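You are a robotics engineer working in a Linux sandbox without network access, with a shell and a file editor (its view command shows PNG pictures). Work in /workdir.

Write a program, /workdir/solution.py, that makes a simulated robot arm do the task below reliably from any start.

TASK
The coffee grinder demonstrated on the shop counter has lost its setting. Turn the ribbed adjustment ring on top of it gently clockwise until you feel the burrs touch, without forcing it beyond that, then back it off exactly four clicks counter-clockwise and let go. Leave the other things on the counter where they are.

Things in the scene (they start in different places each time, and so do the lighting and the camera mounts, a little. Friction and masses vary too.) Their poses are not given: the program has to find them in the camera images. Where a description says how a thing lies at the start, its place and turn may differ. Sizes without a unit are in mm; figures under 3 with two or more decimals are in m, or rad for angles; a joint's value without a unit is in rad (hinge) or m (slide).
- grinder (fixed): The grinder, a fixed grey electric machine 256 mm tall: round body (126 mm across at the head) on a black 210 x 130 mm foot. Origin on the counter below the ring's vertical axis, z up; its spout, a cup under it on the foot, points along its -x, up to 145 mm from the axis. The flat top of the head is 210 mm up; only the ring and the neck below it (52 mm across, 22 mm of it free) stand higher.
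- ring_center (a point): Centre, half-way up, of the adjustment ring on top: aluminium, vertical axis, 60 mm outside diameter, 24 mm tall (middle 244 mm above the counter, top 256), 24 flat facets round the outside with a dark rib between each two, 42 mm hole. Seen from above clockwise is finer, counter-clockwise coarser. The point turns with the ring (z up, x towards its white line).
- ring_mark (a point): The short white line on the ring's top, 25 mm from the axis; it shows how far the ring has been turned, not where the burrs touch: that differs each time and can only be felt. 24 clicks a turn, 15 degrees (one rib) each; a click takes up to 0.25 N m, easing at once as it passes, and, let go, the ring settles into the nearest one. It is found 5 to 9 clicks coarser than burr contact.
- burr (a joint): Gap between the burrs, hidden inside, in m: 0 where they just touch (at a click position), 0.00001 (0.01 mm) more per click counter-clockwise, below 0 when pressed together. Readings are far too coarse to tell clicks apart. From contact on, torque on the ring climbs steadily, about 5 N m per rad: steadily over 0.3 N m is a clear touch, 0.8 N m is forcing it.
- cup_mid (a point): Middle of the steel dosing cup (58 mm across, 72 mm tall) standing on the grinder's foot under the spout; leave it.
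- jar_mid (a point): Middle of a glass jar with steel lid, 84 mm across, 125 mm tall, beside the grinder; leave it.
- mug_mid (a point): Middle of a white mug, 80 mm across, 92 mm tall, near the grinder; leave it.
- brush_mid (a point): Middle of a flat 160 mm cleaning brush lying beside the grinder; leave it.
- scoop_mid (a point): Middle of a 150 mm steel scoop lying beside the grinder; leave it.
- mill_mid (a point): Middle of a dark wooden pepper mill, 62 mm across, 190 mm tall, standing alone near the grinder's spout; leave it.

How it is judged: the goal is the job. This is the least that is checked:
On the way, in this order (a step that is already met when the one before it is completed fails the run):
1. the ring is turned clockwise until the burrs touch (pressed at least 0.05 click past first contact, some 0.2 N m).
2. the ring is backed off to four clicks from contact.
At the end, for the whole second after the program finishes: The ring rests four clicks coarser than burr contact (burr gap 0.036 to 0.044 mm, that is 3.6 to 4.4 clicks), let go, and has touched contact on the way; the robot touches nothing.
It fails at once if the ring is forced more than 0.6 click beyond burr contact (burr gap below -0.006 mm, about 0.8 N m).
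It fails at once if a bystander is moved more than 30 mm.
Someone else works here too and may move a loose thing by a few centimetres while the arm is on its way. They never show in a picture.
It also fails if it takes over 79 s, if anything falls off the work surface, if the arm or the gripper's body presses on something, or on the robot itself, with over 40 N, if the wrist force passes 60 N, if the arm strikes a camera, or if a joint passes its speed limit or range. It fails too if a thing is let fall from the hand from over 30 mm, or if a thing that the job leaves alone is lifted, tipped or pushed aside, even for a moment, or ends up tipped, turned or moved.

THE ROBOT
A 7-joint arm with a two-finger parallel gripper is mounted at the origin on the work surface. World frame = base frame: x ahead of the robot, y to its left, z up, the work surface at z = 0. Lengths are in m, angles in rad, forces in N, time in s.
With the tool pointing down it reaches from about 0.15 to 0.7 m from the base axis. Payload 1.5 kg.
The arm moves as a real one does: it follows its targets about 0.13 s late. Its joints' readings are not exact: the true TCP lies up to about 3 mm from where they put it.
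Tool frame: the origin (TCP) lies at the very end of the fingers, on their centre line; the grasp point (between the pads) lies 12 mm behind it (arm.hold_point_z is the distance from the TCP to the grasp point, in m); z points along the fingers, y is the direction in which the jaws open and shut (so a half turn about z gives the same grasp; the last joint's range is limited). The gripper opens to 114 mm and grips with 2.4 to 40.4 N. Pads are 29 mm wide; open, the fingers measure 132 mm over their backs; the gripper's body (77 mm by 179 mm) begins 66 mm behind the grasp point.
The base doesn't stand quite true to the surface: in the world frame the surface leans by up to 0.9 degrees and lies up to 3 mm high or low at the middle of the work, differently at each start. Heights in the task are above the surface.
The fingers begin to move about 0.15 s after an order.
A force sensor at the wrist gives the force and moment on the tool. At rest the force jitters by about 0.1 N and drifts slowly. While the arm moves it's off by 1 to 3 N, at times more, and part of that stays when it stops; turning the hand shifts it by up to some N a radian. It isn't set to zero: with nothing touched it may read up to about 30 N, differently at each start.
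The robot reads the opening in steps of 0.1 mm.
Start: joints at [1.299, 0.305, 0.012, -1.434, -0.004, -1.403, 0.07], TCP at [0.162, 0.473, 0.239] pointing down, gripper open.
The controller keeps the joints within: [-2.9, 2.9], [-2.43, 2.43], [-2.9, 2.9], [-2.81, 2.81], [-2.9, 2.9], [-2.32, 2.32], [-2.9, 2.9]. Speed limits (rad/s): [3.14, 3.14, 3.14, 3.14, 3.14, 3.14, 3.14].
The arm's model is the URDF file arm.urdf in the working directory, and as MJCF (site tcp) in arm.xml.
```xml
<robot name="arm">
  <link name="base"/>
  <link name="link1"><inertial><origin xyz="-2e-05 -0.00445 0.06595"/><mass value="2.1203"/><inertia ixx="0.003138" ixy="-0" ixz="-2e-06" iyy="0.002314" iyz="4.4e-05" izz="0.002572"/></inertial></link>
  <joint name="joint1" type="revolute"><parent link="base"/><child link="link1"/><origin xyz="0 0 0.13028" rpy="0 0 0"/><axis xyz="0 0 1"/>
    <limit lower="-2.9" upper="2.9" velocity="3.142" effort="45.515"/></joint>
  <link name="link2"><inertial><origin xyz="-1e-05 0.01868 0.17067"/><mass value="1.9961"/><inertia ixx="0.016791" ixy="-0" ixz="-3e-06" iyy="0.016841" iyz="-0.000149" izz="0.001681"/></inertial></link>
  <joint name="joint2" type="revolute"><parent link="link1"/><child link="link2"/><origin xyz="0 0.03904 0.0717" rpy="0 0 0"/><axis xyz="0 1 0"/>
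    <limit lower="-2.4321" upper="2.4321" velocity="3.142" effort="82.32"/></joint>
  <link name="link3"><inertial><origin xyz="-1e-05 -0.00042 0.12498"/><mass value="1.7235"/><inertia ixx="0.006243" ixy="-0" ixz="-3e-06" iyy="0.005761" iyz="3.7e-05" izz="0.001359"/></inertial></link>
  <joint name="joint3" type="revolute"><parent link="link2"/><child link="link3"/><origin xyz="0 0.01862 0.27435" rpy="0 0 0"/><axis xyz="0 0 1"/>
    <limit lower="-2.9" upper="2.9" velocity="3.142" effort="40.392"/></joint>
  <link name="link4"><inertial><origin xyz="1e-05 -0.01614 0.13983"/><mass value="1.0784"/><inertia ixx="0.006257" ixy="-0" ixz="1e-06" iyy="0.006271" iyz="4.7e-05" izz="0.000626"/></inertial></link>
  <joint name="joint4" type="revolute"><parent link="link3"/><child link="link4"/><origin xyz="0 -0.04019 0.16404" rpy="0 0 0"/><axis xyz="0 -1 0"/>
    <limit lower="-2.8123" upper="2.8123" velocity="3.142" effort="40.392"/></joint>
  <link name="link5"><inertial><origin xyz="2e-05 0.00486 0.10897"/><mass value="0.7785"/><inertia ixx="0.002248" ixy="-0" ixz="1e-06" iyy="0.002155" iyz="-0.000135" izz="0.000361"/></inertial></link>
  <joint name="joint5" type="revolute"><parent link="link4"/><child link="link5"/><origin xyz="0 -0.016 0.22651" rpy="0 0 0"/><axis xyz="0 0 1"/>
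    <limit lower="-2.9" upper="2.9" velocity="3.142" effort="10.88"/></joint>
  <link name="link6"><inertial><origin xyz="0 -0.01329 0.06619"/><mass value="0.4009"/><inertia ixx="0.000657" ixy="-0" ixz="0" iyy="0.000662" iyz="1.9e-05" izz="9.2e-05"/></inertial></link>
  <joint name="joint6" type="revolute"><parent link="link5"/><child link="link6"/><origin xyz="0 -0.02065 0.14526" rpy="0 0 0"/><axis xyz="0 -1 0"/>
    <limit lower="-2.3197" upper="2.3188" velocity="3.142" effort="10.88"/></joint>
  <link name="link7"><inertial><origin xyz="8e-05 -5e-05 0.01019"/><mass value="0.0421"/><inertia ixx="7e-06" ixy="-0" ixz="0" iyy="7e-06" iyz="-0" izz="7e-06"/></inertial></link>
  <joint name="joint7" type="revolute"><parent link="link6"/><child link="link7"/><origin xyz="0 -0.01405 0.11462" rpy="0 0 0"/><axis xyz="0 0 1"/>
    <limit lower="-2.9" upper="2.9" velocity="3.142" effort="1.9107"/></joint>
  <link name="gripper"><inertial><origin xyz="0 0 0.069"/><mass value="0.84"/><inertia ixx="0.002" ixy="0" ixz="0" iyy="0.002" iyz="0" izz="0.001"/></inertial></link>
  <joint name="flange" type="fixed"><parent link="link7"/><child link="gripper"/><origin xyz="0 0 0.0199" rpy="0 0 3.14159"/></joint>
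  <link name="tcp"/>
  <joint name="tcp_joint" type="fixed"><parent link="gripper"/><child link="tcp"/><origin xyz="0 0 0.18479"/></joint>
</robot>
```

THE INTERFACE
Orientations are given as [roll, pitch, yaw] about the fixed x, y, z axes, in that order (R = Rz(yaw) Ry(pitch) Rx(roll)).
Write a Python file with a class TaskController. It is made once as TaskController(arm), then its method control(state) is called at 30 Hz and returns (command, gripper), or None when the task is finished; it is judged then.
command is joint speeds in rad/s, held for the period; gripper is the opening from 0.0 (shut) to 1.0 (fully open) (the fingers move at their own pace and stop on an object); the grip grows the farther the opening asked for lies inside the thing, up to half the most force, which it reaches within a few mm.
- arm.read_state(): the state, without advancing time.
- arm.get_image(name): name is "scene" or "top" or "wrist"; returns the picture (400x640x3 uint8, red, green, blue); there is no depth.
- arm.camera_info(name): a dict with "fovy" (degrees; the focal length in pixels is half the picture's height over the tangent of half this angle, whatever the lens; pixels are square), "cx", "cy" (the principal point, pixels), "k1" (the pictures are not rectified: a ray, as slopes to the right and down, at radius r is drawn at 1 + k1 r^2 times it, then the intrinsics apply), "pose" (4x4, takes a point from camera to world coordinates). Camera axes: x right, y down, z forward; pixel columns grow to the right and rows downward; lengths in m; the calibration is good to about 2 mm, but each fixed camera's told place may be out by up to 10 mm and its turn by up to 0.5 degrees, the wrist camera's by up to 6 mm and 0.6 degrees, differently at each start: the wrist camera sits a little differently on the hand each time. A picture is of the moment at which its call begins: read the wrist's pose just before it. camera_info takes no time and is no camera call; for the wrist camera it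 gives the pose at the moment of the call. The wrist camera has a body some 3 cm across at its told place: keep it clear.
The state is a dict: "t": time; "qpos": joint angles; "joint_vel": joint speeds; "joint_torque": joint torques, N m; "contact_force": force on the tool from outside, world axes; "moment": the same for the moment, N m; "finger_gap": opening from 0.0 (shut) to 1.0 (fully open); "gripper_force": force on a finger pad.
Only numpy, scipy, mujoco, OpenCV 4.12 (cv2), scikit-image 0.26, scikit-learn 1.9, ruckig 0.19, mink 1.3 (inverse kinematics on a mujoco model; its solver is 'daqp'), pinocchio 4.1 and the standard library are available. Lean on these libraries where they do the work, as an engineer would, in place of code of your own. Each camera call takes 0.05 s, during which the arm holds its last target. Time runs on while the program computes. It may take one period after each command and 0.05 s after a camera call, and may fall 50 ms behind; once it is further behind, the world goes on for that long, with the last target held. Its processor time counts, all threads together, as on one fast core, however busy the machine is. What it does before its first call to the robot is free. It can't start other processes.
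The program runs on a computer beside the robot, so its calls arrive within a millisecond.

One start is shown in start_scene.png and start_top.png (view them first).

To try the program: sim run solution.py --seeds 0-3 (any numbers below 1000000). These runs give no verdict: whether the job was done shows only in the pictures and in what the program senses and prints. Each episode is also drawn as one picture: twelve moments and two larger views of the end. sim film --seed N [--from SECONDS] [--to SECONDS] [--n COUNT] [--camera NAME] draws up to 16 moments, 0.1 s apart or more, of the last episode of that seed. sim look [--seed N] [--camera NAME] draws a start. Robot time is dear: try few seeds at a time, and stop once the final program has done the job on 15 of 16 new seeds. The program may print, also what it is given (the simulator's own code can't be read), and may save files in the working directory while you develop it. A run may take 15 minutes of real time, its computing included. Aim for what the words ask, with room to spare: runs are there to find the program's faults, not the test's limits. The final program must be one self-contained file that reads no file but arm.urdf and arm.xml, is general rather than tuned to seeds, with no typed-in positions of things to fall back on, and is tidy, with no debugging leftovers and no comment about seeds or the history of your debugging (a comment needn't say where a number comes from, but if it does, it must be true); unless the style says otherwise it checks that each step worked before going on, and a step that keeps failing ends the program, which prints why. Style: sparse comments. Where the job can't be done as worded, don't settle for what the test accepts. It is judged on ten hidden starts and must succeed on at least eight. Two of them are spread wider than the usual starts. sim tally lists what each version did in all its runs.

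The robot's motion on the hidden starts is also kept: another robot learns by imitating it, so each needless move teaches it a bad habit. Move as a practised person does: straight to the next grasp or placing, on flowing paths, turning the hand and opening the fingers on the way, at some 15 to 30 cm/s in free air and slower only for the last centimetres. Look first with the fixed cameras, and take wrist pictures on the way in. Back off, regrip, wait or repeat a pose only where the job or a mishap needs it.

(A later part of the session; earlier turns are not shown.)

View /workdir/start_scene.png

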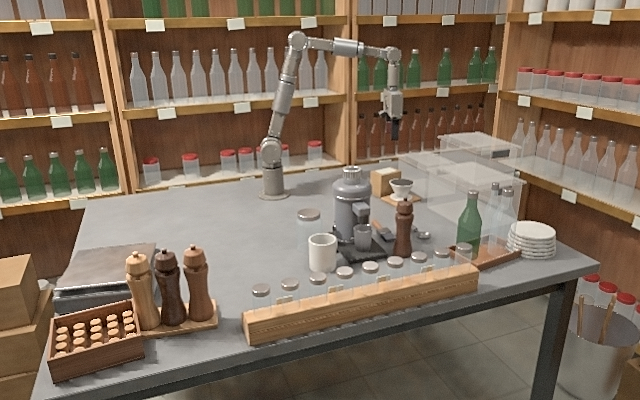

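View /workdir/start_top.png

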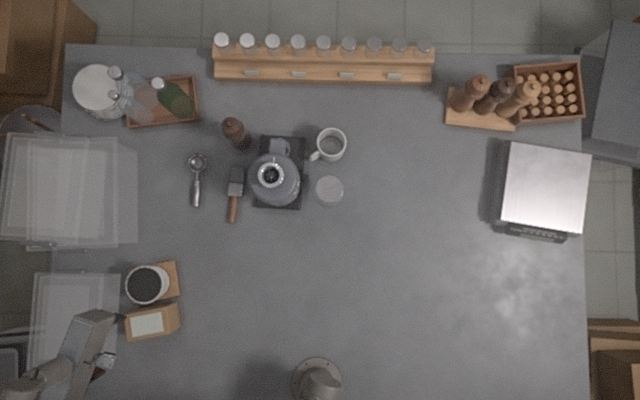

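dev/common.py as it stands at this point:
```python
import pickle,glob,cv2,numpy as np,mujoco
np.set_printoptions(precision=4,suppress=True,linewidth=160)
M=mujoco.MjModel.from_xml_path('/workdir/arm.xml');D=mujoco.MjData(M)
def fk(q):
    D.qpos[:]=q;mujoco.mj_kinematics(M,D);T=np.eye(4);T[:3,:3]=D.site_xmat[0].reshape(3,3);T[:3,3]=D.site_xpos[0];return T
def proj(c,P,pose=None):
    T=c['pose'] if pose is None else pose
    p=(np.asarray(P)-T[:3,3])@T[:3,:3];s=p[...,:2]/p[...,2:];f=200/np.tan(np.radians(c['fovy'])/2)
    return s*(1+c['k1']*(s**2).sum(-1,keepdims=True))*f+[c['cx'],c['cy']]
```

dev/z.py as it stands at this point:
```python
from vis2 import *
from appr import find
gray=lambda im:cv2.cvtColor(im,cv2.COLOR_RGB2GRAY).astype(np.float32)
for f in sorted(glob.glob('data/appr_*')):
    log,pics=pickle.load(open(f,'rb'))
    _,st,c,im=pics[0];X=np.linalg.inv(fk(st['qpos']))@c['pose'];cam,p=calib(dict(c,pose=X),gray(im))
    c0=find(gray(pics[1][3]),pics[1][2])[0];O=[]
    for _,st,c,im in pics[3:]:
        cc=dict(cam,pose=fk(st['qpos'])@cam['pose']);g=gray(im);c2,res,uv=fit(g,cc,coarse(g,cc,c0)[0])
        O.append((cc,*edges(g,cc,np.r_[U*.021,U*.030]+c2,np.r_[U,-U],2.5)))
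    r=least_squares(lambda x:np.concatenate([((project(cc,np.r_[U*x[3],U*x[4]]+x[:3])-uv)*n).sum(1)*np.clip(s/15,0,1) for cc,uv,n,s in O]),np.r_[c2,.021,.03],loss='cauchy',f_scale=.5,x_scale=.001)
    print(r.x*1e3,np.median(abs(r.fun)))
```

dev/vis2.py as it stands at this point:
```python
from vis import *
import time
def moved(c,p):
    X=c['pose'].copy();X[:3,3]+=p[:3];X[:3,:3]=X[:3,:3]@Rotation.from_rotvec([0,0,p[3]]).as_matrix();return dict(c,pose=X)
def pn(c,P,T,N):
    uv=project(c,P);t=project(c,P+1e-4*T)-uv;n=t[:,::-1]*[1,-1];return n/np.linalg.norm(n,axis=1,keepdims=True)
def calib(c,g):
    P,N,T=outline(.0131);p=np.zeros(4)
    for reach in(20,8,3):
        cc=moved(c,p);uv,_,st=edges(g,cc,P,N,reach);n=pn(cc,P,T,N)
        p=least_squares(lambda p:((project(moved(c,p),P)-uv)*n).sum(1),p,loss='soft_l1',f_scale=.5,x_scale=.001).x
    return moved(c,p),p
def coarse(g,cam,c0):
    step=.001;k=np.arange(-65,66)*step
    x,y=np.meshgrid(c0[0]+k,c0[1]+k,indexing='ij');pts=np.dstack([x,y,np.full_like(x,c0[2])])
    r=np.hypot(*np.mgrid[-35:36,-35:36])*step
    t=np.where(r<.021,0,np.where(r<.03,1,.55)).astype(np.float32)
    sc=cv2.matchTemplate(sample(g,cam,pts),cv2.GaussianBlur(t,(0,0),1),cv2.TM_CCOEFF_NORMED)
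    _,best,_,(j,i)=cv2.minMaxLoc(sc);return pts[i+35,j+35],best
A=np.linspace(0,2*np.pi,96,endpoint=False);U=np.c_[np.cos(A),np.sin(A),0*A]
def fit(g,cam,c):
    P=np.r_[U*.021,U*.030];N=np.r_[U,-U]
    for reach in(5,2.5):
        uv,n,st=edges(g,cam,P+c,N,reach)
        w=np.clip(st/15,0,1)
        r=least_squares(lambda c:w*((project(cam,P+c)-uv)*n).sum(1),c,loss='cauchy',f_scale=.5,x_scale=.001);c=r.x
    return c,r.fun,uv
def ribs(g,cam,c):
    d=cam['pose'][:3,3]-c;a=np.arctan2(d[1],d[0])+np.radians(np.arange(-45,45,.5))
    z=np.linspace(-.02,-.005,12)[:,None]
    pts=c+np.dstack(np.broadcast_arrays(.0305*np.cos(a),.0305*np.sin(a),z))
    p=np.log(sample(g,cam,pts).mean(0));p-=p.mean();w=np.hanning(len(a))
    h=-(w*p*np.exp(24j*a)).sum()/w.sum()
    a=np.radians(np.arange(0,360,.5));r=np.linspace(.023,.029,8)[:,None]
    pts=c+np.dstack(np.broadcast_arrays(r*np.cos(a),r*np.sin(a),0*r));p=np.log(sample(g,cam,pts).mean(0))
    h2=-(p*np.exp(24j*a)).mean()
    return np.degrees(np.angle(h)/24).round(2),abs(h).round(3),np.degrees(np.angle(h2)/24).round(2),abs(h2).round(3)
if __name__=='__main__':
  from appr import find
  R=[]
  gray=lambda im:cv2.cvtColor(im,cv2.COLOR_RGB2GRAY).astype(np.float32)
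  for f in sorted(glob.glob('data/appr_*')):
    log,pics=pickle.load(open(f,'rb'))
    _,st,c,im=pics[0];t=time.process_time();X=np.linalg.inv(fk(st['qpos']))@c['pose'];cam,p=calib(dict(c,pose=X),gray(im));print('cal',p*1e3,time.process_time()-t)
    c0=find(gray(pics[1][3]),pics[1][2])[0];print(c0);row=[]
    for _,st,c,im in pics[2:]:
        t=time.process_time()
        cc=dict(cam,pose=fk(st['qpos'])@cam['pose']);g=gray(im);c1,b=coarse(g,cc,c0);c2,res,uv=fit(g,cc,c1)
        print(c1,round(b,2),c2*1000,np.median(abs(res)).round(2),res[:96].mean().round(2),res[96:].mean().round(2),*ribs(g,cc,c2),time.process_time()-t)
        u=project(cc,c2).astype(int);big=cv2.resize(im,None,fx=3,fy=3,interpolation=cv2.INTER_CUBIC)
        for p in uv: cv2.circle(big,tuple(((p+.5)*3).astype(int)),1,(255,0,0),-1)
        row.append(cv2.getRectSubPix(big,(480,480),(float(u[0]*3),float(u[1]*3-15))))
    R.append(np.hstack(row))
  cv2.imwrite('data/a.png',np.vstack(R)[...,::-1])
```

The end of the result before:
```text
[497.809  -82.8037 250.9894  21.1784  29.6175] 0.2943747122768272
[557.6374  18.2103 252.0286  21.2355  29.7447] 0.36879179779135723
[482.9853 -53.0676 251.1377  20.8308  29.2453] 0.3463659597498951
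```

```bash
cd /workdir; cat > solution.py <<'E'
"""Zero a coffee grinder by feel, then set its ring four clicks coarser than burr contact."""
from collections import deque
from pathlib import Path

import cv2
import mink
import mujoco
import numpy as np
import ruckig
from scipy.optimize import least_squares
from scipy.spatial.transform import Rotation

DT = 1 / 30
CLICK = np.radians(15)
BACK_OFF_CLICKS = 4
FEWEST_CLICKS, MOST_CLICKS = 5, 9

RING_TOP, RING_HEIGHT, RING_RADIUS = 0.256, 0.024, 0.030
RIM_INNER, RIM_OUTER = 0.0211, 0.0295  # radii of the bright top face as the wrist camera sees it
FULL_GAP = 0.114
NEAR_GAP = 0.084
CRUISE_HEIGHT = 0.315
LIFT = 0.065

TOUCH_TORQUE = 0.33
FIRM_TORQUE = 0.30
MAX_FORCE = 30.0
FAST_TURN, FEEL_TURN, TURN_ACCEL = 0.6, 0.22, 2.0
YIELD_RATE, YIELD_DEADBAND = 3e-4, 2.5  # m/s per N, N


class Failure(Exception):
    pass


def wrap(angle, period):
    return (angle + period / 2) % period - period / 2


def circle(angles):
    return np.stack([np.cos(angles), np.sin(angles), np.zeros_like(angles)], axis=-1)


def project(cam, points):
    local = (points - cam["pose"][:3, 3]) @ cam["pose"][:3, :3]
    slope = local[..., :2] / local[..., 2:]
    focal = 200 / np.tan(np.radians(cam["fovy"]) / 2)
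    return focal * slope * (1 + cam["k1"] * (slope**2).sum(-1, keepdims=True)) + [cam["cx"], cam["cy"]]


def sample(image, pixels):
    return cv2.remap(image, pixels.astype(np.float32), None, cv2.INTER_LINEAR, borderMode=cv2.BORDER_REPLICATE)


def find_edges(image, cam, points, tangents, brighter, reach):
    """Pixel, pixel normal and contrast of the strongest dark-to-bright step near each model point."""
    pixels = project(cam, points)
    normals = (project(cam, points + 1e-4 * tangents) - pixels)[:, ::-1] * [1, -1]
    side = np.sign(((project(cam, points + 1e-4 * brighter) - pixels) * normals).sum(1))
    normals *= (side / np.linalg.norm(normals, axis=1))[:, None]
    steps = np.arange(-reach, reach + 0.1, 0.25)
    profiles = sample(image, pixels[:, None] + steps[:, None] * normals[:, None])
    slope = np.gradient(cv2.GaussianBlur(profiles, (17, 1), 3), 0.25, axis=1)
    return pixels + steps[slope.argmax(1), None] * normals, normals, slope.max(1)


def calibrate_wrist(image, cam):
    """Refine the camera's pose in the tool frame on the outline of the open fingers; None if that fails."""
    outline = []
    for s in (-1, 1):
        y = s * FULL_GAP / 2
        outline += [([x, y, 0], [1, 0, 0], [0, -s, 0]) for x in np.linspace(-0.01, 0.01, 10)]
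        outline += [([-0.0131, y, z], [0, 0, 1], [-1, 0, 0]) for z in np.linspace(-0.025, -0.004, 8)]
        outline += [([0.0145, y + s * d, 0], [0, 1, 0], [1, 0, 0]) for d in np.linspace(0.0042, 0.0065, 4)]
    points, tangents, brighter = np.array(outline).transpose(1, 0, 2)

    def moved(x):
        pose = cam["pose"].copy()
        pose[:3, 3] += x[:3]
        pose[:3, :3] = pose[:3, :3] @ Rotation.from_rotvec([0, 0, x[3]]).as_matrix()
        return dict(cam, pose=pose)

    x = np.zeros(4)
    for reach in (24, 8, 3):
        pixels, normals, _ = find_edges(image, moved(x), points, tangents, brighter, reach)
        fit = least_squares(lambda x: ((project(moved(x), points) - pixels) * normals).sum(1),
                            x, loss="soft_l1", f_scale=0.5, x_scale=1e-3)
        x = fit.x
    return moved(x) if np.abs(fit.fun).mean() < 0.6 and np.abs(x[:3]).max() < 0.012 else None


def match_ring(image, cam, middle, half_size, step):
    """Best match, and its score, of a bright annulus round a dark hole in the level plane through middle."""
    n = round(0.036 / step)
    radius = np.hypot(*np.mgrid[-n:n + 1, -n:n + 1]) * step
    template = np.select([radius < RIM_INNER, radius < RIM_OUTER], [0, 1], 0.55).astype(np.float32)
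    x, y = np.meshgrid(*(np.arange(-h, h, step) for h in half_size), indexing="ij")
    plane = middle + np.dstack([x, y, np.zeros_like(x)])
    scores = cv2.matchTemplate(sample(image, project(cam, plane)), cv2.GaussianBlur(template, (0, 0), 1),
                               cv2.TM_CCOEFF_NORMED)
    _, score, _, (col, row) = cv2.minMaxLoc(scores)
    return plane[row + n, col + n], score


def measure_ring(image, cam, guess):
    """Centre of the ring's top and the direction of its ribs (modulo a click); None if it is not seen."""
    centre, score = match_ring(image, cam, guess, (0.07, 0.07), 0.001)
    if score < 0.5:
        return None
    angles = np.linspace(0, 2 * np.pi, 96, endpoint=False)
    radial, tangents = circle(angles), np.tile(circle(angles + np.pi / 2), (2, 1))
    rims = np.vstack([RIM_INNER * radial, RIM_OUTER * radial])
    for reach in (6, 2.5):
        pixels, normals, contrast = find_edges(image, cam, centre + rims, tangents,
                                               np.vstack([radial, -radial]), reach)
        weight = np.clip(contrast / 15, 0, 1)
        fit = least_squares(lambda c: weight * ((project(cam, c + rims) - pixels) * normals).sum(1),
                            centre, loss="cauchy", f_scale=0.5, x_scale=1e-3)
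        centre = fit.x
    if np.mean((np.abs(fit.fun) < 1) & (weight > 0.3)) < 0.45 or abs(centre[2] - RING_TOP) > 0.02:
        return None

    view = cam["pose"][:3, 3] - centre
    angles = np.arctan2(view[1], view[0]) + np.radians(np.arange(-45, 45, 0.5))
    side = centre + RING_RADIUS * circle(angles) - np.linspace(0.005, 0.02, 12)[:, None, None] * [0, 0, 1]
    shade = np.log1p(sample(image, project(cam, side)).mean(0))
    ribs = np.sum(np.hanning(len(angles)) * (shade.mean() - shade) * np.exp(24j * angles))
    return centre, np.angle(ribs) / 24


class Stroke:
    """A jerk-limited displacement of (x, y, z, yaw); overlapping strokes add up to a flowing path."""

    def __init__(self, start, delta, speed, accel):
        self.start, self.delta = start, np.array(delta, float)
        length = max(np.linalg.norm(self.delta), 1e-6)
        limits = ruckig.InputParameter(1)
        limits.target_position = [1.0]
        limits.max_velocity = [speed / length]
        limits.max_acceleration = [accel / length]
        limits.max_jerk = [5 * accel / length]
        self.profile = ruckig.Trajectory(1)
        ruckig.Ruckig(1).calculate(limits, self.profile)
        self.end = start + self.profile.duration

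    def at(self, t):
        return self.delta * self.profile.at_time(np.clip(t - self.start, 0, self.profile.duration))[0][0]


class TaskController:
    def __init__(self, arm):
        self.arm = arm
        model = mujoco.MjModel.from_xml_path("arm.xml")
        self.commanded, self.measured = mink.Configuration(model), mink.Configuration(model)
        self.tool_task = mink.FrameTask("tcp", "site", position_cost=1.0, orientation_cost=0.3)
        self.posture_task = mink.PostureTask(model, cost=1e-3)
        self.limits = [mink.ConfigurationLimit(model),
                       mink.VelocityLimit(model, {f"joint{i}": 1.5 for i in range(1, 8)})]
        self.clock = 0.0
        self.strokes = []
        self.gap = FULL_GAP
        self.wrenches = deque(maxlen=8)
        self.zero = None
        self.holding = False
        self.job = self.run()

    def control(self, state):
        self.state = state
        self.wrenches.append(np.r_[state["contact_force"], state["moment"]])
        try:
            next(self.job)
        except StopIteration:
            return None
        return self.follow_path(), self.gap / FULL_GAP

    # Motion

    def follow_path(self):
        self.clock += DT
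        if self.holding:
            force = self.load(2)[:3]
            excess = force - np.clip(force, -YIELD_DEADBAND, YIELD_DEADBAND)
            self.origin[:3] += YIELD_RATE * DT * excess
        target = self.target()
        self.tool_task.set_target(mink.SE3.from_rotation_and_translation(
            mink.SO3.from_rpy_radians(np.pi, 0, target[3]), target[:3]))
        speeds = mink.solve_ik(self.commanded, [self.tool_task, self.posture_task], DT, "daqp",
                               damping=1e-8, limits=self.limits)
        self.commanded.integrate_inplace(speeds, DT)
        return speeds

    def target(self):
        return self.origin + sum(stroke.at(self.clock) for stroke in self.strokes)

    def goal(self):
        return self.origin + sum(stroke.delta for stroke in self.strokes)

    def move(self, delta, speed, accel, start=None):
        self.strokes.append(Stroke(self.clock if start is None else start, delta, speed, accel))
        return self.strokes[-1]

    def halt(self):
        self.origin, self.strokes = self.target(), []

    def until(self, t):
        while self.clock < t:
            yield

    def finish_moves(self, settle):
        yield from self.until(max([self.clock] + [stroke.end for stroke in self.strokes]) + settle)

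    # Sensing

    def tool_pose(self, state):
        self.measured.update(state["qpos"])
        return self.measured.get_transform_frame_to_world("tcp", "site").as_matrix()

    def yaw(self):
        pose, wanted = self.tool_pose(self.state), self.target()[3]
        return wanted + wrap(np.arctan2(pose[1, 0], pose[0, 0]) - wanted, 2 * np.pi)

    def load(self, samples):
        """Force and moment on the hand; moment z is positive when the ring resists clockwise turning."""
        return np.mean(list(self.wrenches)[-samples:], axis=0) - self.zero

    def picture(self, name):
        return cv2.cvtColor(self.arm.get_image(name), cv2.COLOR_RGB2GRAY).astype(np.float32)

    def look_at_ring(self):
        cam = dict(self.wrist, pose=self.tool_pose(self.arm.read_state()) @ self.wrist["pose"])
        return measure_ring(self.picture("wrist"), cam, self.ring)

    # The job

    def run(self):
        self.commanded.update(self.state["qpos"])
        self.posture_task.set_target_from_configuration(self.commanded)
        pose = self.tool_pose(self.state)
        self.origin = np.r_[pose[:3, 3], np.arctan2(pose[1, 0], pose[0, 0])]
        self.survey(pose)
        yield from self.approach()
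        yield from self.grasp()
        contact = yield from self.find_contact()
        yield from self.back_off(contact)
        yield from self.let_go()

    def survey(self, pose):
        self.ring, score = match_ring(self.picture("top"), self.arm.camera_info("top"),
                                      np.array([0.45, 0, RING_TOP]), (0.35, 0.5), 0.002)
        told = self.arm.camera_info("wrist")
        told = dict(told, pose=np.linalg.inv(pose) @ told["pose"])
        self.wrist = calibrate_wrist(self.picture("wrist"), told)
        print(self.ring, score, (self.wrist["pose"] - told["pose"])[:3, 3])

    def grasp_height(self):
        return self.ring[2] - RING_HEIGHT / 2 - self.arm.hold_point_z

    def aim(self):
        seen = self.look_at_ring()
        print(self.clock, seen, self.tool_pose(self.state)[:3, 3])
        self.ring, self.ribs = seen
        goal = self.goal()
        self.move([*(self.ring[:2] - goal[:2]), self.grasp_height() - goal[2], 0], 0.1, 0.4)
        self.move([0, 0, 0, wrap(self.ribs + CLICK / 2 - goal[3], CLICK)], FAST_TURN, TURN_ACCEL)

    def approach(self):
        self.move([0, 0, CRUISE_HEIGHT - self.origin[2], 0], 0.12, 0.3)
        travel = self.move([*(self.ring[:2] - self.origin[:2]), 0, 0], 0.27, 0.45)
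        descent = self.move([0, 0, self.grasp_height() - CRUISE_HEIGHT, 0], 0.1, 0.25, travel.end - 0.4)
        yield from self.until(travel.end - 0.25)
        self.aim()
        yield from self.until(descent.start + 0.7)
        self.aim()
        self.gap = NEAR_GAP
        yield from self.finish_moves(0.15)

    def grasp(self):
        self.gap = 0.0
        yield from self.until(self.clock + 0.15)
        self.zero = np.mean(list(self.wrenches)[-5:], axis=0)
        self.holding = True
        yield from self.until(self.clock + 1.0)
        print('grip', self.look_at_ring(), self.yaw())

    def find_contact(self):
        self.start = self.goal()[3]
        self.move([0, 0, 0, -(MOST_CLICKS + 1.5) * CLICK], FEEL_TURN, TURN_ACCEL)
        self.move([0, 0, 0, -2.5 * CLICK], FAST_TURN - FEEL_TURN, TURN_ACCEL)
        while self.load(2)[5] < TOUCH_TORQUE and self.clock < self.strokes[-2].end:
            yield
        yaw = self.yaw()
        self.halt()
        self.origin[3] = yaw - 0.015
        yield from self.until(self.clock + 0.5)
        print('touch', (self.start - yaw) / CLICK, (self.start - self.yaw()) / CLICK, self.load(5), self.look_at_ring())
        return self.start - CLICK * round((self.start - self.yaw()) / CLICK - 0.25)

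    def back_off(self, contact):
        self.move([0, 0, 0, contact + BACK_OFF_CLICKS * CLICK - self.goal()[3]], FAST_TURN, TURN_ACCEL)
        yield from self.finish_moves(0.3)
        print('back', self.load(5), self.look_at_ring())

    def let_go(self):
        self.holding = False
        self.gap = NEAR_GAP
        yield from self.until(self.clock + 0.6)
        self.move([0, 0, LIFT, 0], 0.15, 0.4)
        yield from self.finish_moves(0.15)
        print('end', self.load(5), self.look_at_ring())
E
cat > dev/mk.sh <<'E'
cat /workdir/solution.py - > /workdir/dev/logged.py <<'X'

import pickle, time
_Base = TaskController
class TaskController(_Base):
    def __init__(s, arm):
        super().__init__(arm); s.log=[]; s.pics=[]
        np.set_printoptions(precision=4,suppress=True,linewidth=200)
    def picture(s,n):
        st=s.arm.read_state(); c=s.arm.camera_info(n); g=super().picture(n); s.pics.append((n,st,c,g.astype(np.uint8))); return g
    def control(s,st):
        c=super().control(st)
        s.log.append(dict(st,target=s.target(),yaw=s.yaw(),gap=s.gap,zero=s.zero,holding=s.holding,tcp=s.tool_pose(st)[:3,3]))
        if c is None:
            f='/workdir/data/run_%d.pkl'%time.time_ns(); pickle.dump((s.log,s.pics,getattr(s,'wrist',None)),open(f,'wb')); print(f)
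        return c
X
E
cat > dev/plot.py <<'E'
import sys,pickle,glob,numpy as np,cv2
def panel(x,ys,lo,hi,title,W=900,H=230,grid=()):
    im=np.full((H,W,3),255,np.uint8);x=np.array(x);X=lambda v:(v-x.min())/(np.ptp(x)+1e-9)*(W-50)+45;Y=lambda v:(hi-np.array(v))/(hi-lo)*(H-1)
    for g in grid: cv2.line(im,(45,int(Y(g))),(W,int(Y(g))),(215,)*3);cv2.putText(im,'%g'%g,(0,int(Y(g))+4),0,.4,(0,0,0))
    for g in range(int(np.ceil(x.min())),int(x.max())+1): cv2.line(im,(int(X(g)),0),(int(X(g)),H),(225,)*3);cv2.putText(im,str(g),(int(X(g)),H-4),0,.4,(0,0,0))
    for y,c in zip(ys,[(0,0,220),(0,150,0),(220,0,0),(0,0,0),(200,0,200)]): cv2.polylines(im,[np.c_[X(x),Y(y)].astype(np.int32)],False,c,1,cv2.LINE_AA)
    cv2.putText(im,title,(50,14),0,.5,(0,0,0));return im
cols=[]
for f in sorted(glob.glob('data/run_*'))[-int(sys.argv[1]):]:
    log=pickle.load(open(f,'rb'))[0];A=lambda k:np.array([l[k] for l in log]);t=A('t');z=log[-1]['zero'];h=A('holding');y0=A('target')[h][0,3]
    F=A('contact_force')-z[:3];M=A('moment')-z[3:];ck=(y0-A('yaw'))/np.radians(15)
    cols.append(np.vstack([panel(t,F.T,-15,15,'F',grid=(-10,-5,0,5,10)),panel(t,[*M.T[:2],0*t,M[:,2]],-.8,.8,'M',grid=(-.6,-.3,0,.3,.6)),
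      panel(ck[h],[M[h,2]],-.4,.7,'Mz vs click',grid=(-.3,0,.3,.6)),panel(t,[A('gripper_force'),A('finger_gap')*114-60,ck*4],-5,56,'grip, gap-60, clicks*4',grid=(0,20,40)),
      panel(t,[*((A('target')[:,:3]-A('target')[h][0,:3])*1e3).T],-5,5,'target xyz',grid=(-4,-2,0,2,4))]))
cv2.imwrite('data/a.png',np.hstack(cols))
E
sh dev/mk.sh; sim run dev/logged.py --seeds 0-1 && python3 dev/plot.py 2
```

View /workdir/data/a.png

```text
seed 0: ran (13.43 s)
  peaks (forces smoothed over 0.04 s; joint_speed as a share of its limit): {'wrist_N': 11.28, 'joint_speed': 0.3}
  printed:
    [0.564 0.022 0.256] 0.8941032886505127 [ 0.0025 -0.0022  0.003 ]
    2.8 (array([0.5577, 0.0186, 0.2534]), np.float64(-0.09774646719111302)) [0.5505 0.0277 0.3207]
    3.3666666666666645 (array([0.558 , 0.0189, 0.2535]), np.float64(-0.09947681183092537)) [0.56   0.0177 0.2828]
    grip (array([0.5583, 0.0191, 0.2537]), np.float64(-0.09900922750932513)) 1.3349174736959095
    touch 2.1759991486148813 2.248787480269653 [-3.2215 -0.0281  5.3791  0.5779  1.6426  0.0703] (array([0.5579, 0.0193, 0.2543]), np.float64(0.09874753453339896))
    back [ 2.4157 -0.6116 -5.8491 -0.1329  0.0812  0.0036] (array([0.5588, 0.0194, 0.254 ]), np.float64(-0.09848247377570767))
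    end [-2.323  -0.5515  0.068   0.0636  0.0669  0.0052] (array([0.5584, 0.0188, 0.2536]), np.float64(-0.09887549214205671))
    /workdir/data/run_1799216816489165610.pkl
seed 1: ran (18.13 s)
  peaks (forces smoothed over 0.04 s; joint_speed as a share of its limit): {'wrist_N': 11.54, 'joint_speed': 0.28}
  printed:
    [ 0.49  -0.068  0.256] 0.902737021446228 [0.0017 0.0036 0.0022]
    2.8999999999999995 (array([ 0.4978, -0.0828,  0.2514]), np.float64(0.08972021202257198)) [ 0.4753 -0.0598  0.3204]
    3.466666666666664 (array([ 0.498 , -0.0821,  0.2521]), np.float64(0.08209077610219744)) [ 0.4973 -0.0819  0.2868]
    grip (array([ 0.498 , -0.0817,  0.2522]), np.float64(0.08108032647457408)) 1.2567006484434835
    touch 7.171794077107688 7.229104530014256 [-2.1098  5.3951 -4.5417 -0.316   0.3071  0.3032] (array([ 0.4976, -0.0815,  0.2524]), np.float64(0.02526404882145834))
    back [ 1.4309 -1.8815 -7.3432  1.0794  0.0393 -0.0137] (array([ 0.4978, -0.0817,  0.2522]), np.float64(0.07287032229331358))
    end [-2.5105 -0.4956  0.5164  0.0363  0.0261 -0.0491] (array([ 0.4975, -0.0819,  0.2521]), np.float64(0.076594630418154))
    /workdir/data/run_1799216820377438942.pkl
seed 0 drawn, picture: /workdir/pics/film_11_0.png
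seed 1 drawn, picture: /workdir/pics/film_11_1.png
2 run
```

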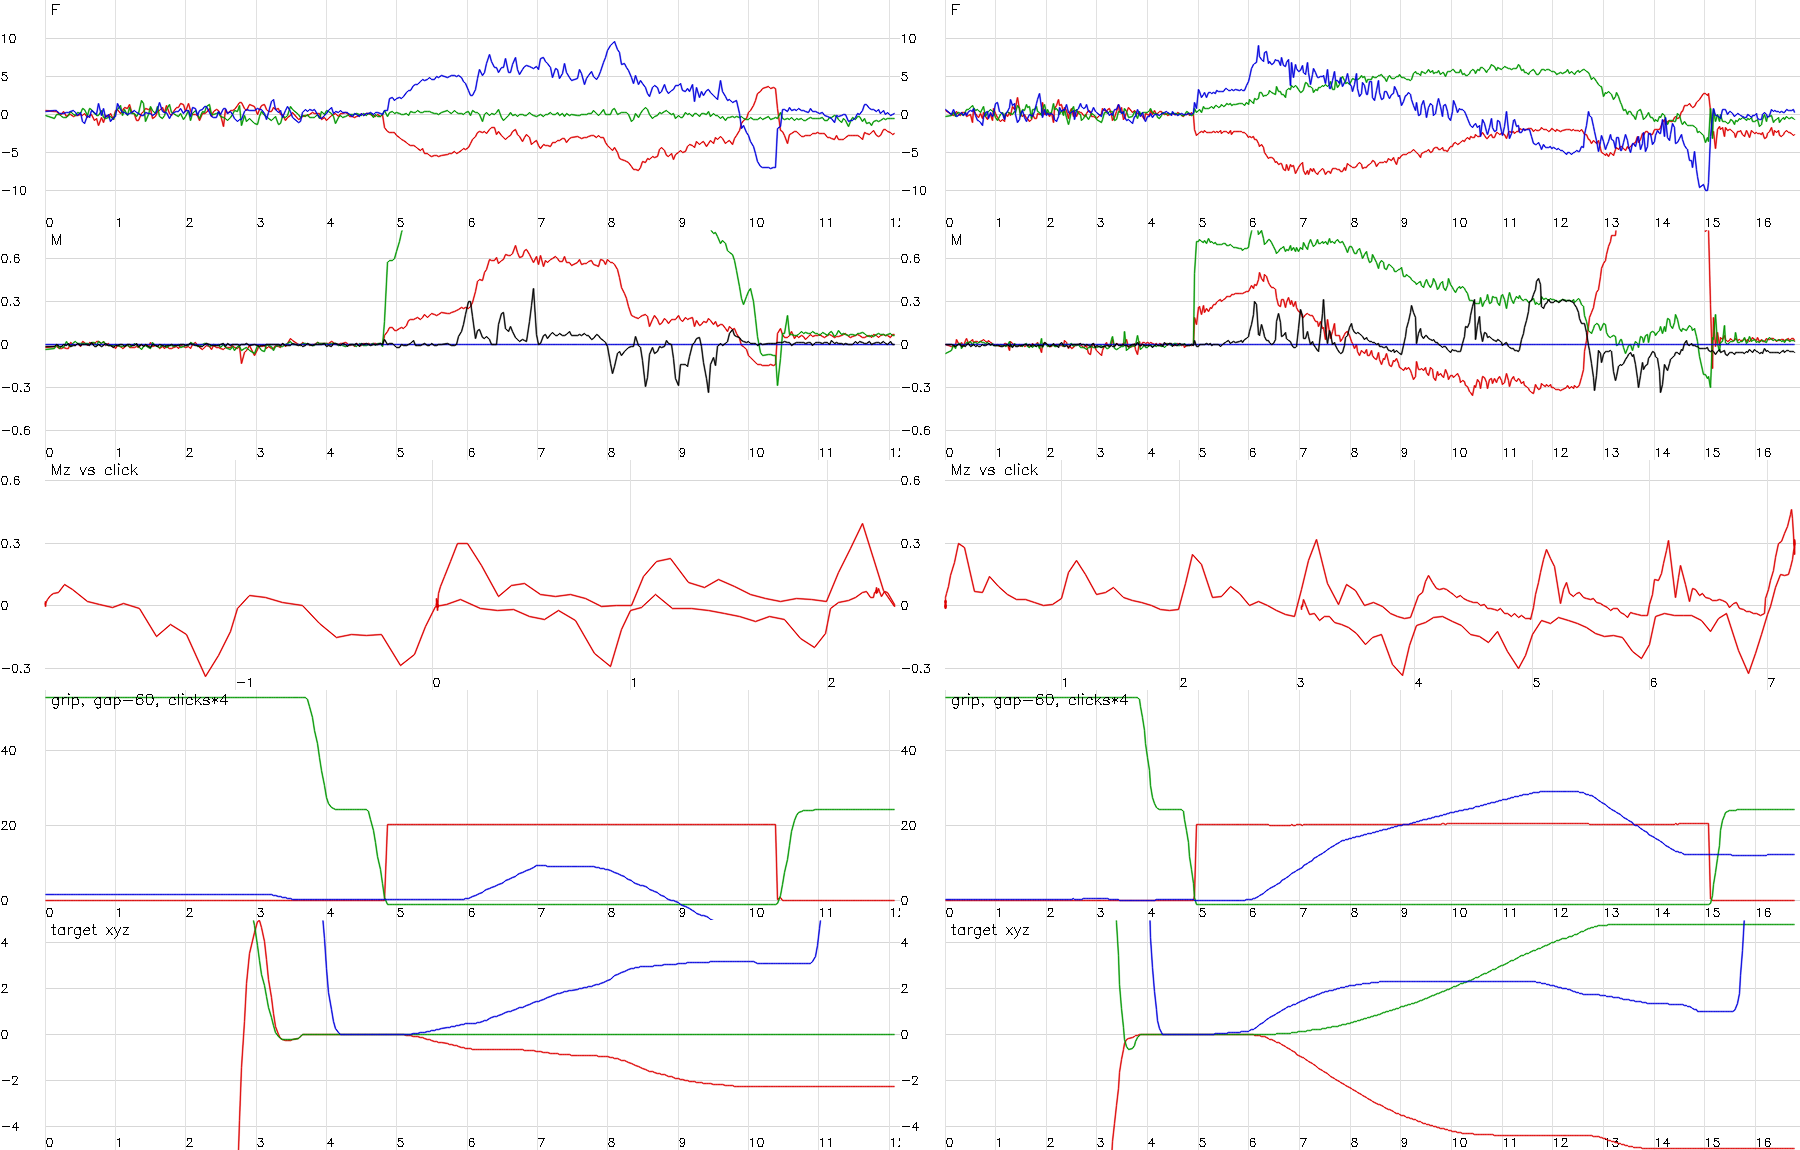

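```bash
cd /workdir; cat > dev/z.py <<'E'
from common import *
log=pickle.load(open(sorted(glob.glob('data/run_*'))[-1],'rb'))[0]
z=log[-1]['zero'];h=[l for l in log if l['holding']][0]
for i,l in enumerate(log):
    if l['t']>4.5 and (i%8==0 or 4.8<l['t']<5.1 or 11.3<l['t']<11.9 or 14.95<l['t']<15.3): print('%.2f'%l['t'],((l['target'][:3]-h['target'][:3])*1e3).round(1),((l['tcp']-h['target'][:3])*1e3).round(1),((h['target'][3]-np.array([l['target'][3],l['yaw']]))/.2618).round(3),(l['contact_force']-z[:3]).round(1),(l['moment']-z[3:]).round(2),round(l['finger_gap']*114,1),l['joint_torque'][6].round(2))
E
python3 dev/z.py
```

View /workdir/pics/film_11_1.png

```text
4.73 [0. 0. 0.] [ 1.  -3.5  4.4] [0.    0.016] [-0.  -0.1  0. ] [-0.02  0.01 -0.  ] 81.6 0.03
4.83 [0. 0. 0.] [ 1.  -3.4  4.3] [0.    0.016] [-0.1  0.   0.2] [-0.   -0.01 -0.  ] 71.8 0.06
4.87 [0. 0. 0.] [ 1.  -3.4  4.3] [0.    0.016] [ 0.2 -0.1  0. ] [-0.01  0.    0.  ] 68.2 0.04
4.90 [0. 0. 0.] [ 1.  -3.4  4.3] [0.    0.016] [-0.1 -0.   0.3] [ 0.   -0.   -0.01] 64.4 0.03
4.93 [0. 0. 0.] [-0.1 -3.   4.2] [0.    0.011] [-2.   0.8  1.5] [0.19 0.5  0.03] 60.7 0.03
4.97 [0. 0. 0.] [-0.9 -2.8  4.2] [0.    0.013] [-2.8  0.3  0.8] [ 0.14  0.72 -0.01] 58.9 0.02
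5.00 [-0.  0.  0.] [-0.9 -2.8  4.1] [0.    0.013] [-2.5  0.5  3.3] [ 0.26  0.72 -0.01] 58.9 0.02
5.03 [-0.  0.  0.] [-0.9 -2.8  4.1] [0.    0.013] [-2.3  0.7  3. ] [0.27 0.73 0.  ] 58.9 0.03
5.07 [-0.  0.  0.] [-0.9 -2.8  4.1] [0.    0.013] [-2.3  0.3  2.2] [ 0.21  0.72 -0.  ] 58.9 0.03
5.27 [-0.  0.  0.] [-0.9 -2.8  4.1] [0.    0.013] [-2.4  1.   2.8] [ 0.25  0.72 -0.  ] 58.9 0.04
5.53 [-0.   0.   0.1] [-0.9 -2.8  4.1] [0.    0.013] [-2.2  1.2  3.3] [0.32 0.71 0.01] 58.9 0.05
5.85 [-0.   0.   0.1] [-0.9 -2.8  4.1] [0.013 0.014] [-2.3  1.5  3.2] [0.36 0.67 0.03] 58.9 0.03
6.12 [-0.   0.   0.3] [-0.9 -2.8  4.1] [0.433 0.124] [-3.2  2.2  6.7] [0.42 0.87 0.3 ] 58.9 0.4
6.38 [-0.2  0.   0.7] [-1.4 -2.6  4.1] [1.044 0.697] [-5.7  2.8  6.7] [0.43 0.73 0.03] 58.8 0.09
6.65 [-0.4  0.   1. ] [-1.8 -2.4  4. ] [1.655 1.296] [-6.4  2.6  7.4] [0.31 0.67 0.05] 58.8 0.15
6.92 [-0.8  0.1  1.3] [-2.3 -2.   3.9] [2.266 1.917] [-7.7  3.8  6.6] [ 0.3   0.65 -0.02] 58.8 0.06
7.18 [-1.2  0.2  1.6] [-2.6 -1.6  3.8] [2.877 2.513] [-7.9  3.6  5.5] [0.21 0.7  0.06] 58.8 0.16
7.45 [-1.6  0.2  1.8] [-2.8 -1.2  3.8] [3.489 3.102] [-7.   3.7  4.9] [0.11 0.72 0.22] 58.8 0.34
7.72 [-2.   0.3  2. ] [-3.1 -0.7  3.7] [4.008 3.725] [-7.   4.5  4.4] [ 0.06  0.72 -0.01] 58.8 0.1
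7.98 [-2.3  0.5  2.1] [-3.2 -0.4  3.7] [4.252 4.092] [-6.7  4.   4.1] [0.07 0.69 0.12] 58.8 0.25
8.25 [-2.7  0.7  2.2] [-3.2 -0.2  3.6] [4.476 4.333] [-7.   4.8  4.2] [-0.05  0.6   0.05] 58.8 0.16
8.52 [-3.   0.8  2.3] [-3.3  0.   3.6] [4.7   4.562] [-6.8  4.9  3.1] [-0.1   0.58  0.  ] 58.8 0.13
8.78 [-3.3  1.   2.3] [-3.3  0.2  3.6] [4.924 4.793] [-5.8  5.2  2.2] [-0.14  0.56 -0.04] 58.8 0.06
9.05 [-3.6  1.2  2.3] [-3.3  0.4  3.6] [5.148 5.01 ] [-5.2  4.9  1.7] [-0.18  0.47 -0.01] 58.8 0.12
9.32 [-3.8  1.4  2.3] [-3.3  0.6  3.6] [5.373 5.239] [-5.   5.4  1.6] [-0.12  0.42  0.01] 58.8 0.13
9.58 [-4.   1.7  2.3] [-3.3  0.8  3.5] [5.597 5.463] [-5.   5.5  1.5] [-0.16  0.4   0.04] 58.8 0.16
9.85 [-4.1  1.9  2.3] [-3.3  1.   3.5] [5.821 5.693] [-4.7  5.4  1.1] [-0.23  0.4  -0.01] 58.8 0.1
10.12 [-4.3  2.1  2.3] [-3.2  1.2  3.5] [6.045 5.927] [-3.9  5.5  0.2] [-0.2   0.39 -0.05] 58.8 0.07
10.38 [-4.3  2.4  2.3] [-3.1  1.3  3.5] [6.269 6.117] [-2.9  5.6 -1.4] [-0.33  0.31  0.2 ] 58.8 0.35
10.65 [-4.4  2.6  2.3] [-3.1  1.5  3.5] [6.493 6.361] [-2.8  5.9 -1.1] [-0.23  0.3   0.08] 58.8 0.17
10.92 [-4.4  2.9  2.3] [-3.1  1.7  3.4] [6.717 6.591] [-2.4  6.2 -0.8] [-0.24  0.29  0.03] 58.8 0.13
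11.18 [-4.4  3.2  2.3] [-3.   1.9  3.4] [6.941 6.823] [-2.4  5.9 -2.5] [-0.24  0.31 -0.03] 58.8 0.05
11.32 [-4.4  3.4  2.3] [-2.9  2.   3.4] [7.053 6.938] [-2.3  6.5 -1.5] [-0.24  0.32 -0.05] 58.8 0.07
11.35 [-4.4  3.4  2.3] [-2.9  2.   3.4] [7.081 6.97 ] [-1.8  6.4 -2.4] [-0.25  0.34 -0.03] 58.8 0.07
11.38 [-4.4  3.4  2.3] [-2.9  2.   3.4] [7.109 6.986] [-1.9  5.8 -2.4] [-0.28  0.32  0.03] 58.8 0.12
11.42 [-4.4  3.5  2.3] [-2.9  2.   3.4] [7.137 7.009] [-2.   5.9 -1.8] [-0.26  0.31  0.08] 58.8 0.16
11.45 [-4.4  3.5  2.3] [-2.9  2.   3.4] [7.165 7.029] [-2.   5.5 -2.1] [-0.29  0.32  0.12] 58.8 0.24
11.48 [-4.4  3.5  2.3] [-2.8  2.   3.4] [7.193 7.05 ] [-2.   5.6 -2. ] [-0.29  0.31  0.17] 58.8 0.29
11.52 [-4.4  3.6  2.3] [-2.8  2.   3.4] [7.221 7.069] [-1.8  5.3 -1.9] [-0.31  0.29  0.23] 58.8 0.35
11.55 [-4.4  3.6  2.3] [-2.8  2.   3.4] [7.249 7.09 ] [-1.9  5.5 -2. ] [-0.32  0.29  0.3 ] 58.8 0.43
11.58 [-4.4  3.6  2.3] [-2.8  2.1  3.4] [7.277 7.12 ] [-1.8  5.7 -2.9] [-0.34  0.31  0.31] 58.8 0.43
11.62 [-4.4  3.6  2.3] [-2.7  2.1  3.4] [7.305 7.148] [-2.3  5.9 -3.8] [-0.34  0.32  0.35] 58.8 0.46
11.65 [-4.4  3.7  2.3] [-2.7  2.1  3.4] [7.229 7.172] [-2.   5.4 -3.9] [-0.28  0.28  0.38] 58.8 0.51
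11.68 [-4.4  3.7  2.3] [-2.7  2.1  3.4] [7.229 7.193] [-2.2  5.3 -3.9] [-0.29  0.29  0.44] 58.8 0.57
11.72 [-4.4  3.7  2.3] [-2.7  2.1  3.4] [7.229 7.203] [-2.1  5.2 -3.6] [-0.32  0.28  0.46] 58.8 0.61
11.75 [-4.4  3.8  2.3] [-2.7  2.1  3.4] [7.229 7.212] [-2.   5.7 -4.2] [-0.31  0.29  0.42] 58.8 0.56
11.78 [-4.4  3.8  2.2] [-2.7  2.1  3.4] [7.229 7.233] [-1.8  5.8 -4.6] [-0.28  0.34  0.26] 58.8 0.36
11.82 [-4.4  3.8  2.2] [-2.7  2.1  3.4] [7.229 7.232] [-1.9  5.9 -4. ] [-0.28  0.32  0.25] 58.8 0.32
11.85 [-4.4  3.9  2.2] [-2.7  2.1  3.4] [7.229 7.231] [-2.   5.7 -4.3] [-0.29  0.32  0.28] 58.8 0.31
11.88 [-4.4  3.9  2.2] [-2.7  2.1  3.4] [7.229 7.23 ] [-2.   5.9 -4.3] [-0.28  0.32  0.29] 58.8 0.28
11.98 [-4.4  4.   2.1] [-2.7  2.1  3.4] [7.229 7.23 ] [-1.8  5.7 -4.5] [-0.3   0.31  0.29] 58.8 0.23
12.30 [-4.4  4.2  2. ] [-2.7  2.1  3.4] [7.223 7.229] [-2.   5.9 -5. ] [-0.29  0.31  0.31] 58.8 0.29
12.57 [-4.4  4.5  1.8] [-2.7  2.1  3.4] [6.947 7.177] [-2.   5.7 -4.2] [-0.23  0.28  0.15] 58.8 0.11
12.83 [-4.4  4.7  1.7] [-3.   2.   3.4] [6.351 6.835] [-3.5  4.7 -2.2] [ 0.3   0.13 -0.32] 58.8 -0.38
13.10 [-4.6  4.8  1.7] [-3.1  1.5  3.4] [5.739 6.207] [-5.5  3.  -3.5] [ 0.68  0.06 -0.05] 58.8 -0.07
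13.37 [-4.8  4.8  1.6] [-3.3  1.1  3.4] [5.128 5.616] [-4.2  1.3 -4.8] [ 0.96  0.03 -0.15] 58.8 -0.19
13.63 [-4.9  4.8  1.5] [-3.3  0.6  3.5] [4.517 5.005] [-3.6 -0.7 -4.1] [ 1.17  0.02 -0.14] 58.8 -0.16
13.90 [-5.   4.8  1.4] [-3.3  0.1  3.5] [3.906 4.399] [-2.5  0.3 -2.5] [ 1.2   0.02 -0.1 ] 58.8 -0.13
14.17 [-5.   4.8  1.3] [-3.2 -0.4  3.6] [3.306 3.817] [-1.1  0.1 -0.7] [ 1.31  0.08 -0.28] 58.8 -0.32
14.43 [-5.   4.8  1.3] [-3.  -0.8  3.6] [3.009 3.277] [-0.2 -0.9 -3.8] [ 1.31  0.21 -0.05] 58.8 -0.07
14.70 [-5.   4.8  1.2] [-2.9 -1.   3.8] [3.   3.05] [ 1.5 -1.5 -6. ] [ 1.2   0.13 -0.  ] 58.8 -0.03
14.98 [-5.   4.8  1. ] [-2.9 -1.1  4. ] [3.    3.033] [ 2.7 -2.7 -9.2] [ 0.87 -0.21 -0.03] 58.8 -0.04
15.02 [-5.   4.8  1. ] [-2.9 -1.1  4. ] [3.    3.031] [ 2.8 -3.7 -9.9] [ 0.79 -0.21 -0.03] 58.8 -0.05
15.05 [-5.   4.8  1. ] [-3.  -1.1  4. ] [3.    3.031] [ 2.5 -3.1 -9.9] [ 0.81 -0.24 -0.02] 58.8 -0.03
15.08 [-5.   4.8  1. ] [-2.9 -1.1  4. ] [3.    3.031] [ 2.8 -3.6 -8.9] [ 0.82 -0.22 -0.04] 58.8 -0.05
15.12 [-5.   4.8  1. ] [-3.  -1.3  4.2] [3.    3.032] [ 0.6  0.8 -2.9] [ 0.28 -0.3  -0.05] 59.2 -0.05
15.15 [-5.   4.8  1. ] [-4.6 -2.3  5.5] [3.    3.037] [-2.8 -3.1 -0.3] [-0.16  0.05 -0.05] 61.2 -0.06
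15.18 [-5.   4.8  1. ] [-6.3 -0.7  6.4] [3.    3.035] [-2.3  0.6  0.7] [ 0.19  0.03 -0.05] 64.2 -0.07
15.22 [-5.   4.8  1. ] [-7.  -0.6  6.6] [3.    3.034] [-4.5 -1.  -0.1] [-0.01  0.21 -0.07] 67.5 -0.07
15.25 [-5.   4.8  1. ] [-5.3 -0.1  6.9] [3.   3.03] [-2.   0.1 -0.2] [ 0.09  0.01 -0.05] 71.1 -0.05
15.28 [-5.   4.8  1. ] [-4.2 -0.   7. ] [3.    3.025] [-1.6 -0.9 -0.4] [-0.01 -0.05 -0.04] 74.7 -0.07
15.55 [-5.   4.8  1. ] [-5.2  2.1  7.1] [3.    3.012] [-2.3 -0.8  0.2] [ 0.03  0.02 -0.06] 83.9 -0.06
15.82 [-5.   4.8  7.2] [-5.7  2.9  7.1] [3.    3.006] [-2.1 -0.8 -0.4] [ 0.02  0.01 -0.05] 84.0 -0.05
16.08 [-5.   4.8 35.8] [-4.7  2.9 21.7] [3.    3.005] [-2.5 -1.6 -0.6] [ 0.02  0.02 -0.07] 84.0 0.06
16.35 [-5.   4.8 61.9] [-4.5  1.6 52.9] [3.    3.015] [-2.8 -1.1  0.4] [ 0.04  0.03 -0.06] 84.0 0.04
16.62 [-5.   4.8 66. ] [-4.6  1.2 69. ] [3.    3.019] [-2.1 -0.3  0.6] [ 0.03  0.04 -0.04] 84.0 0.06
```

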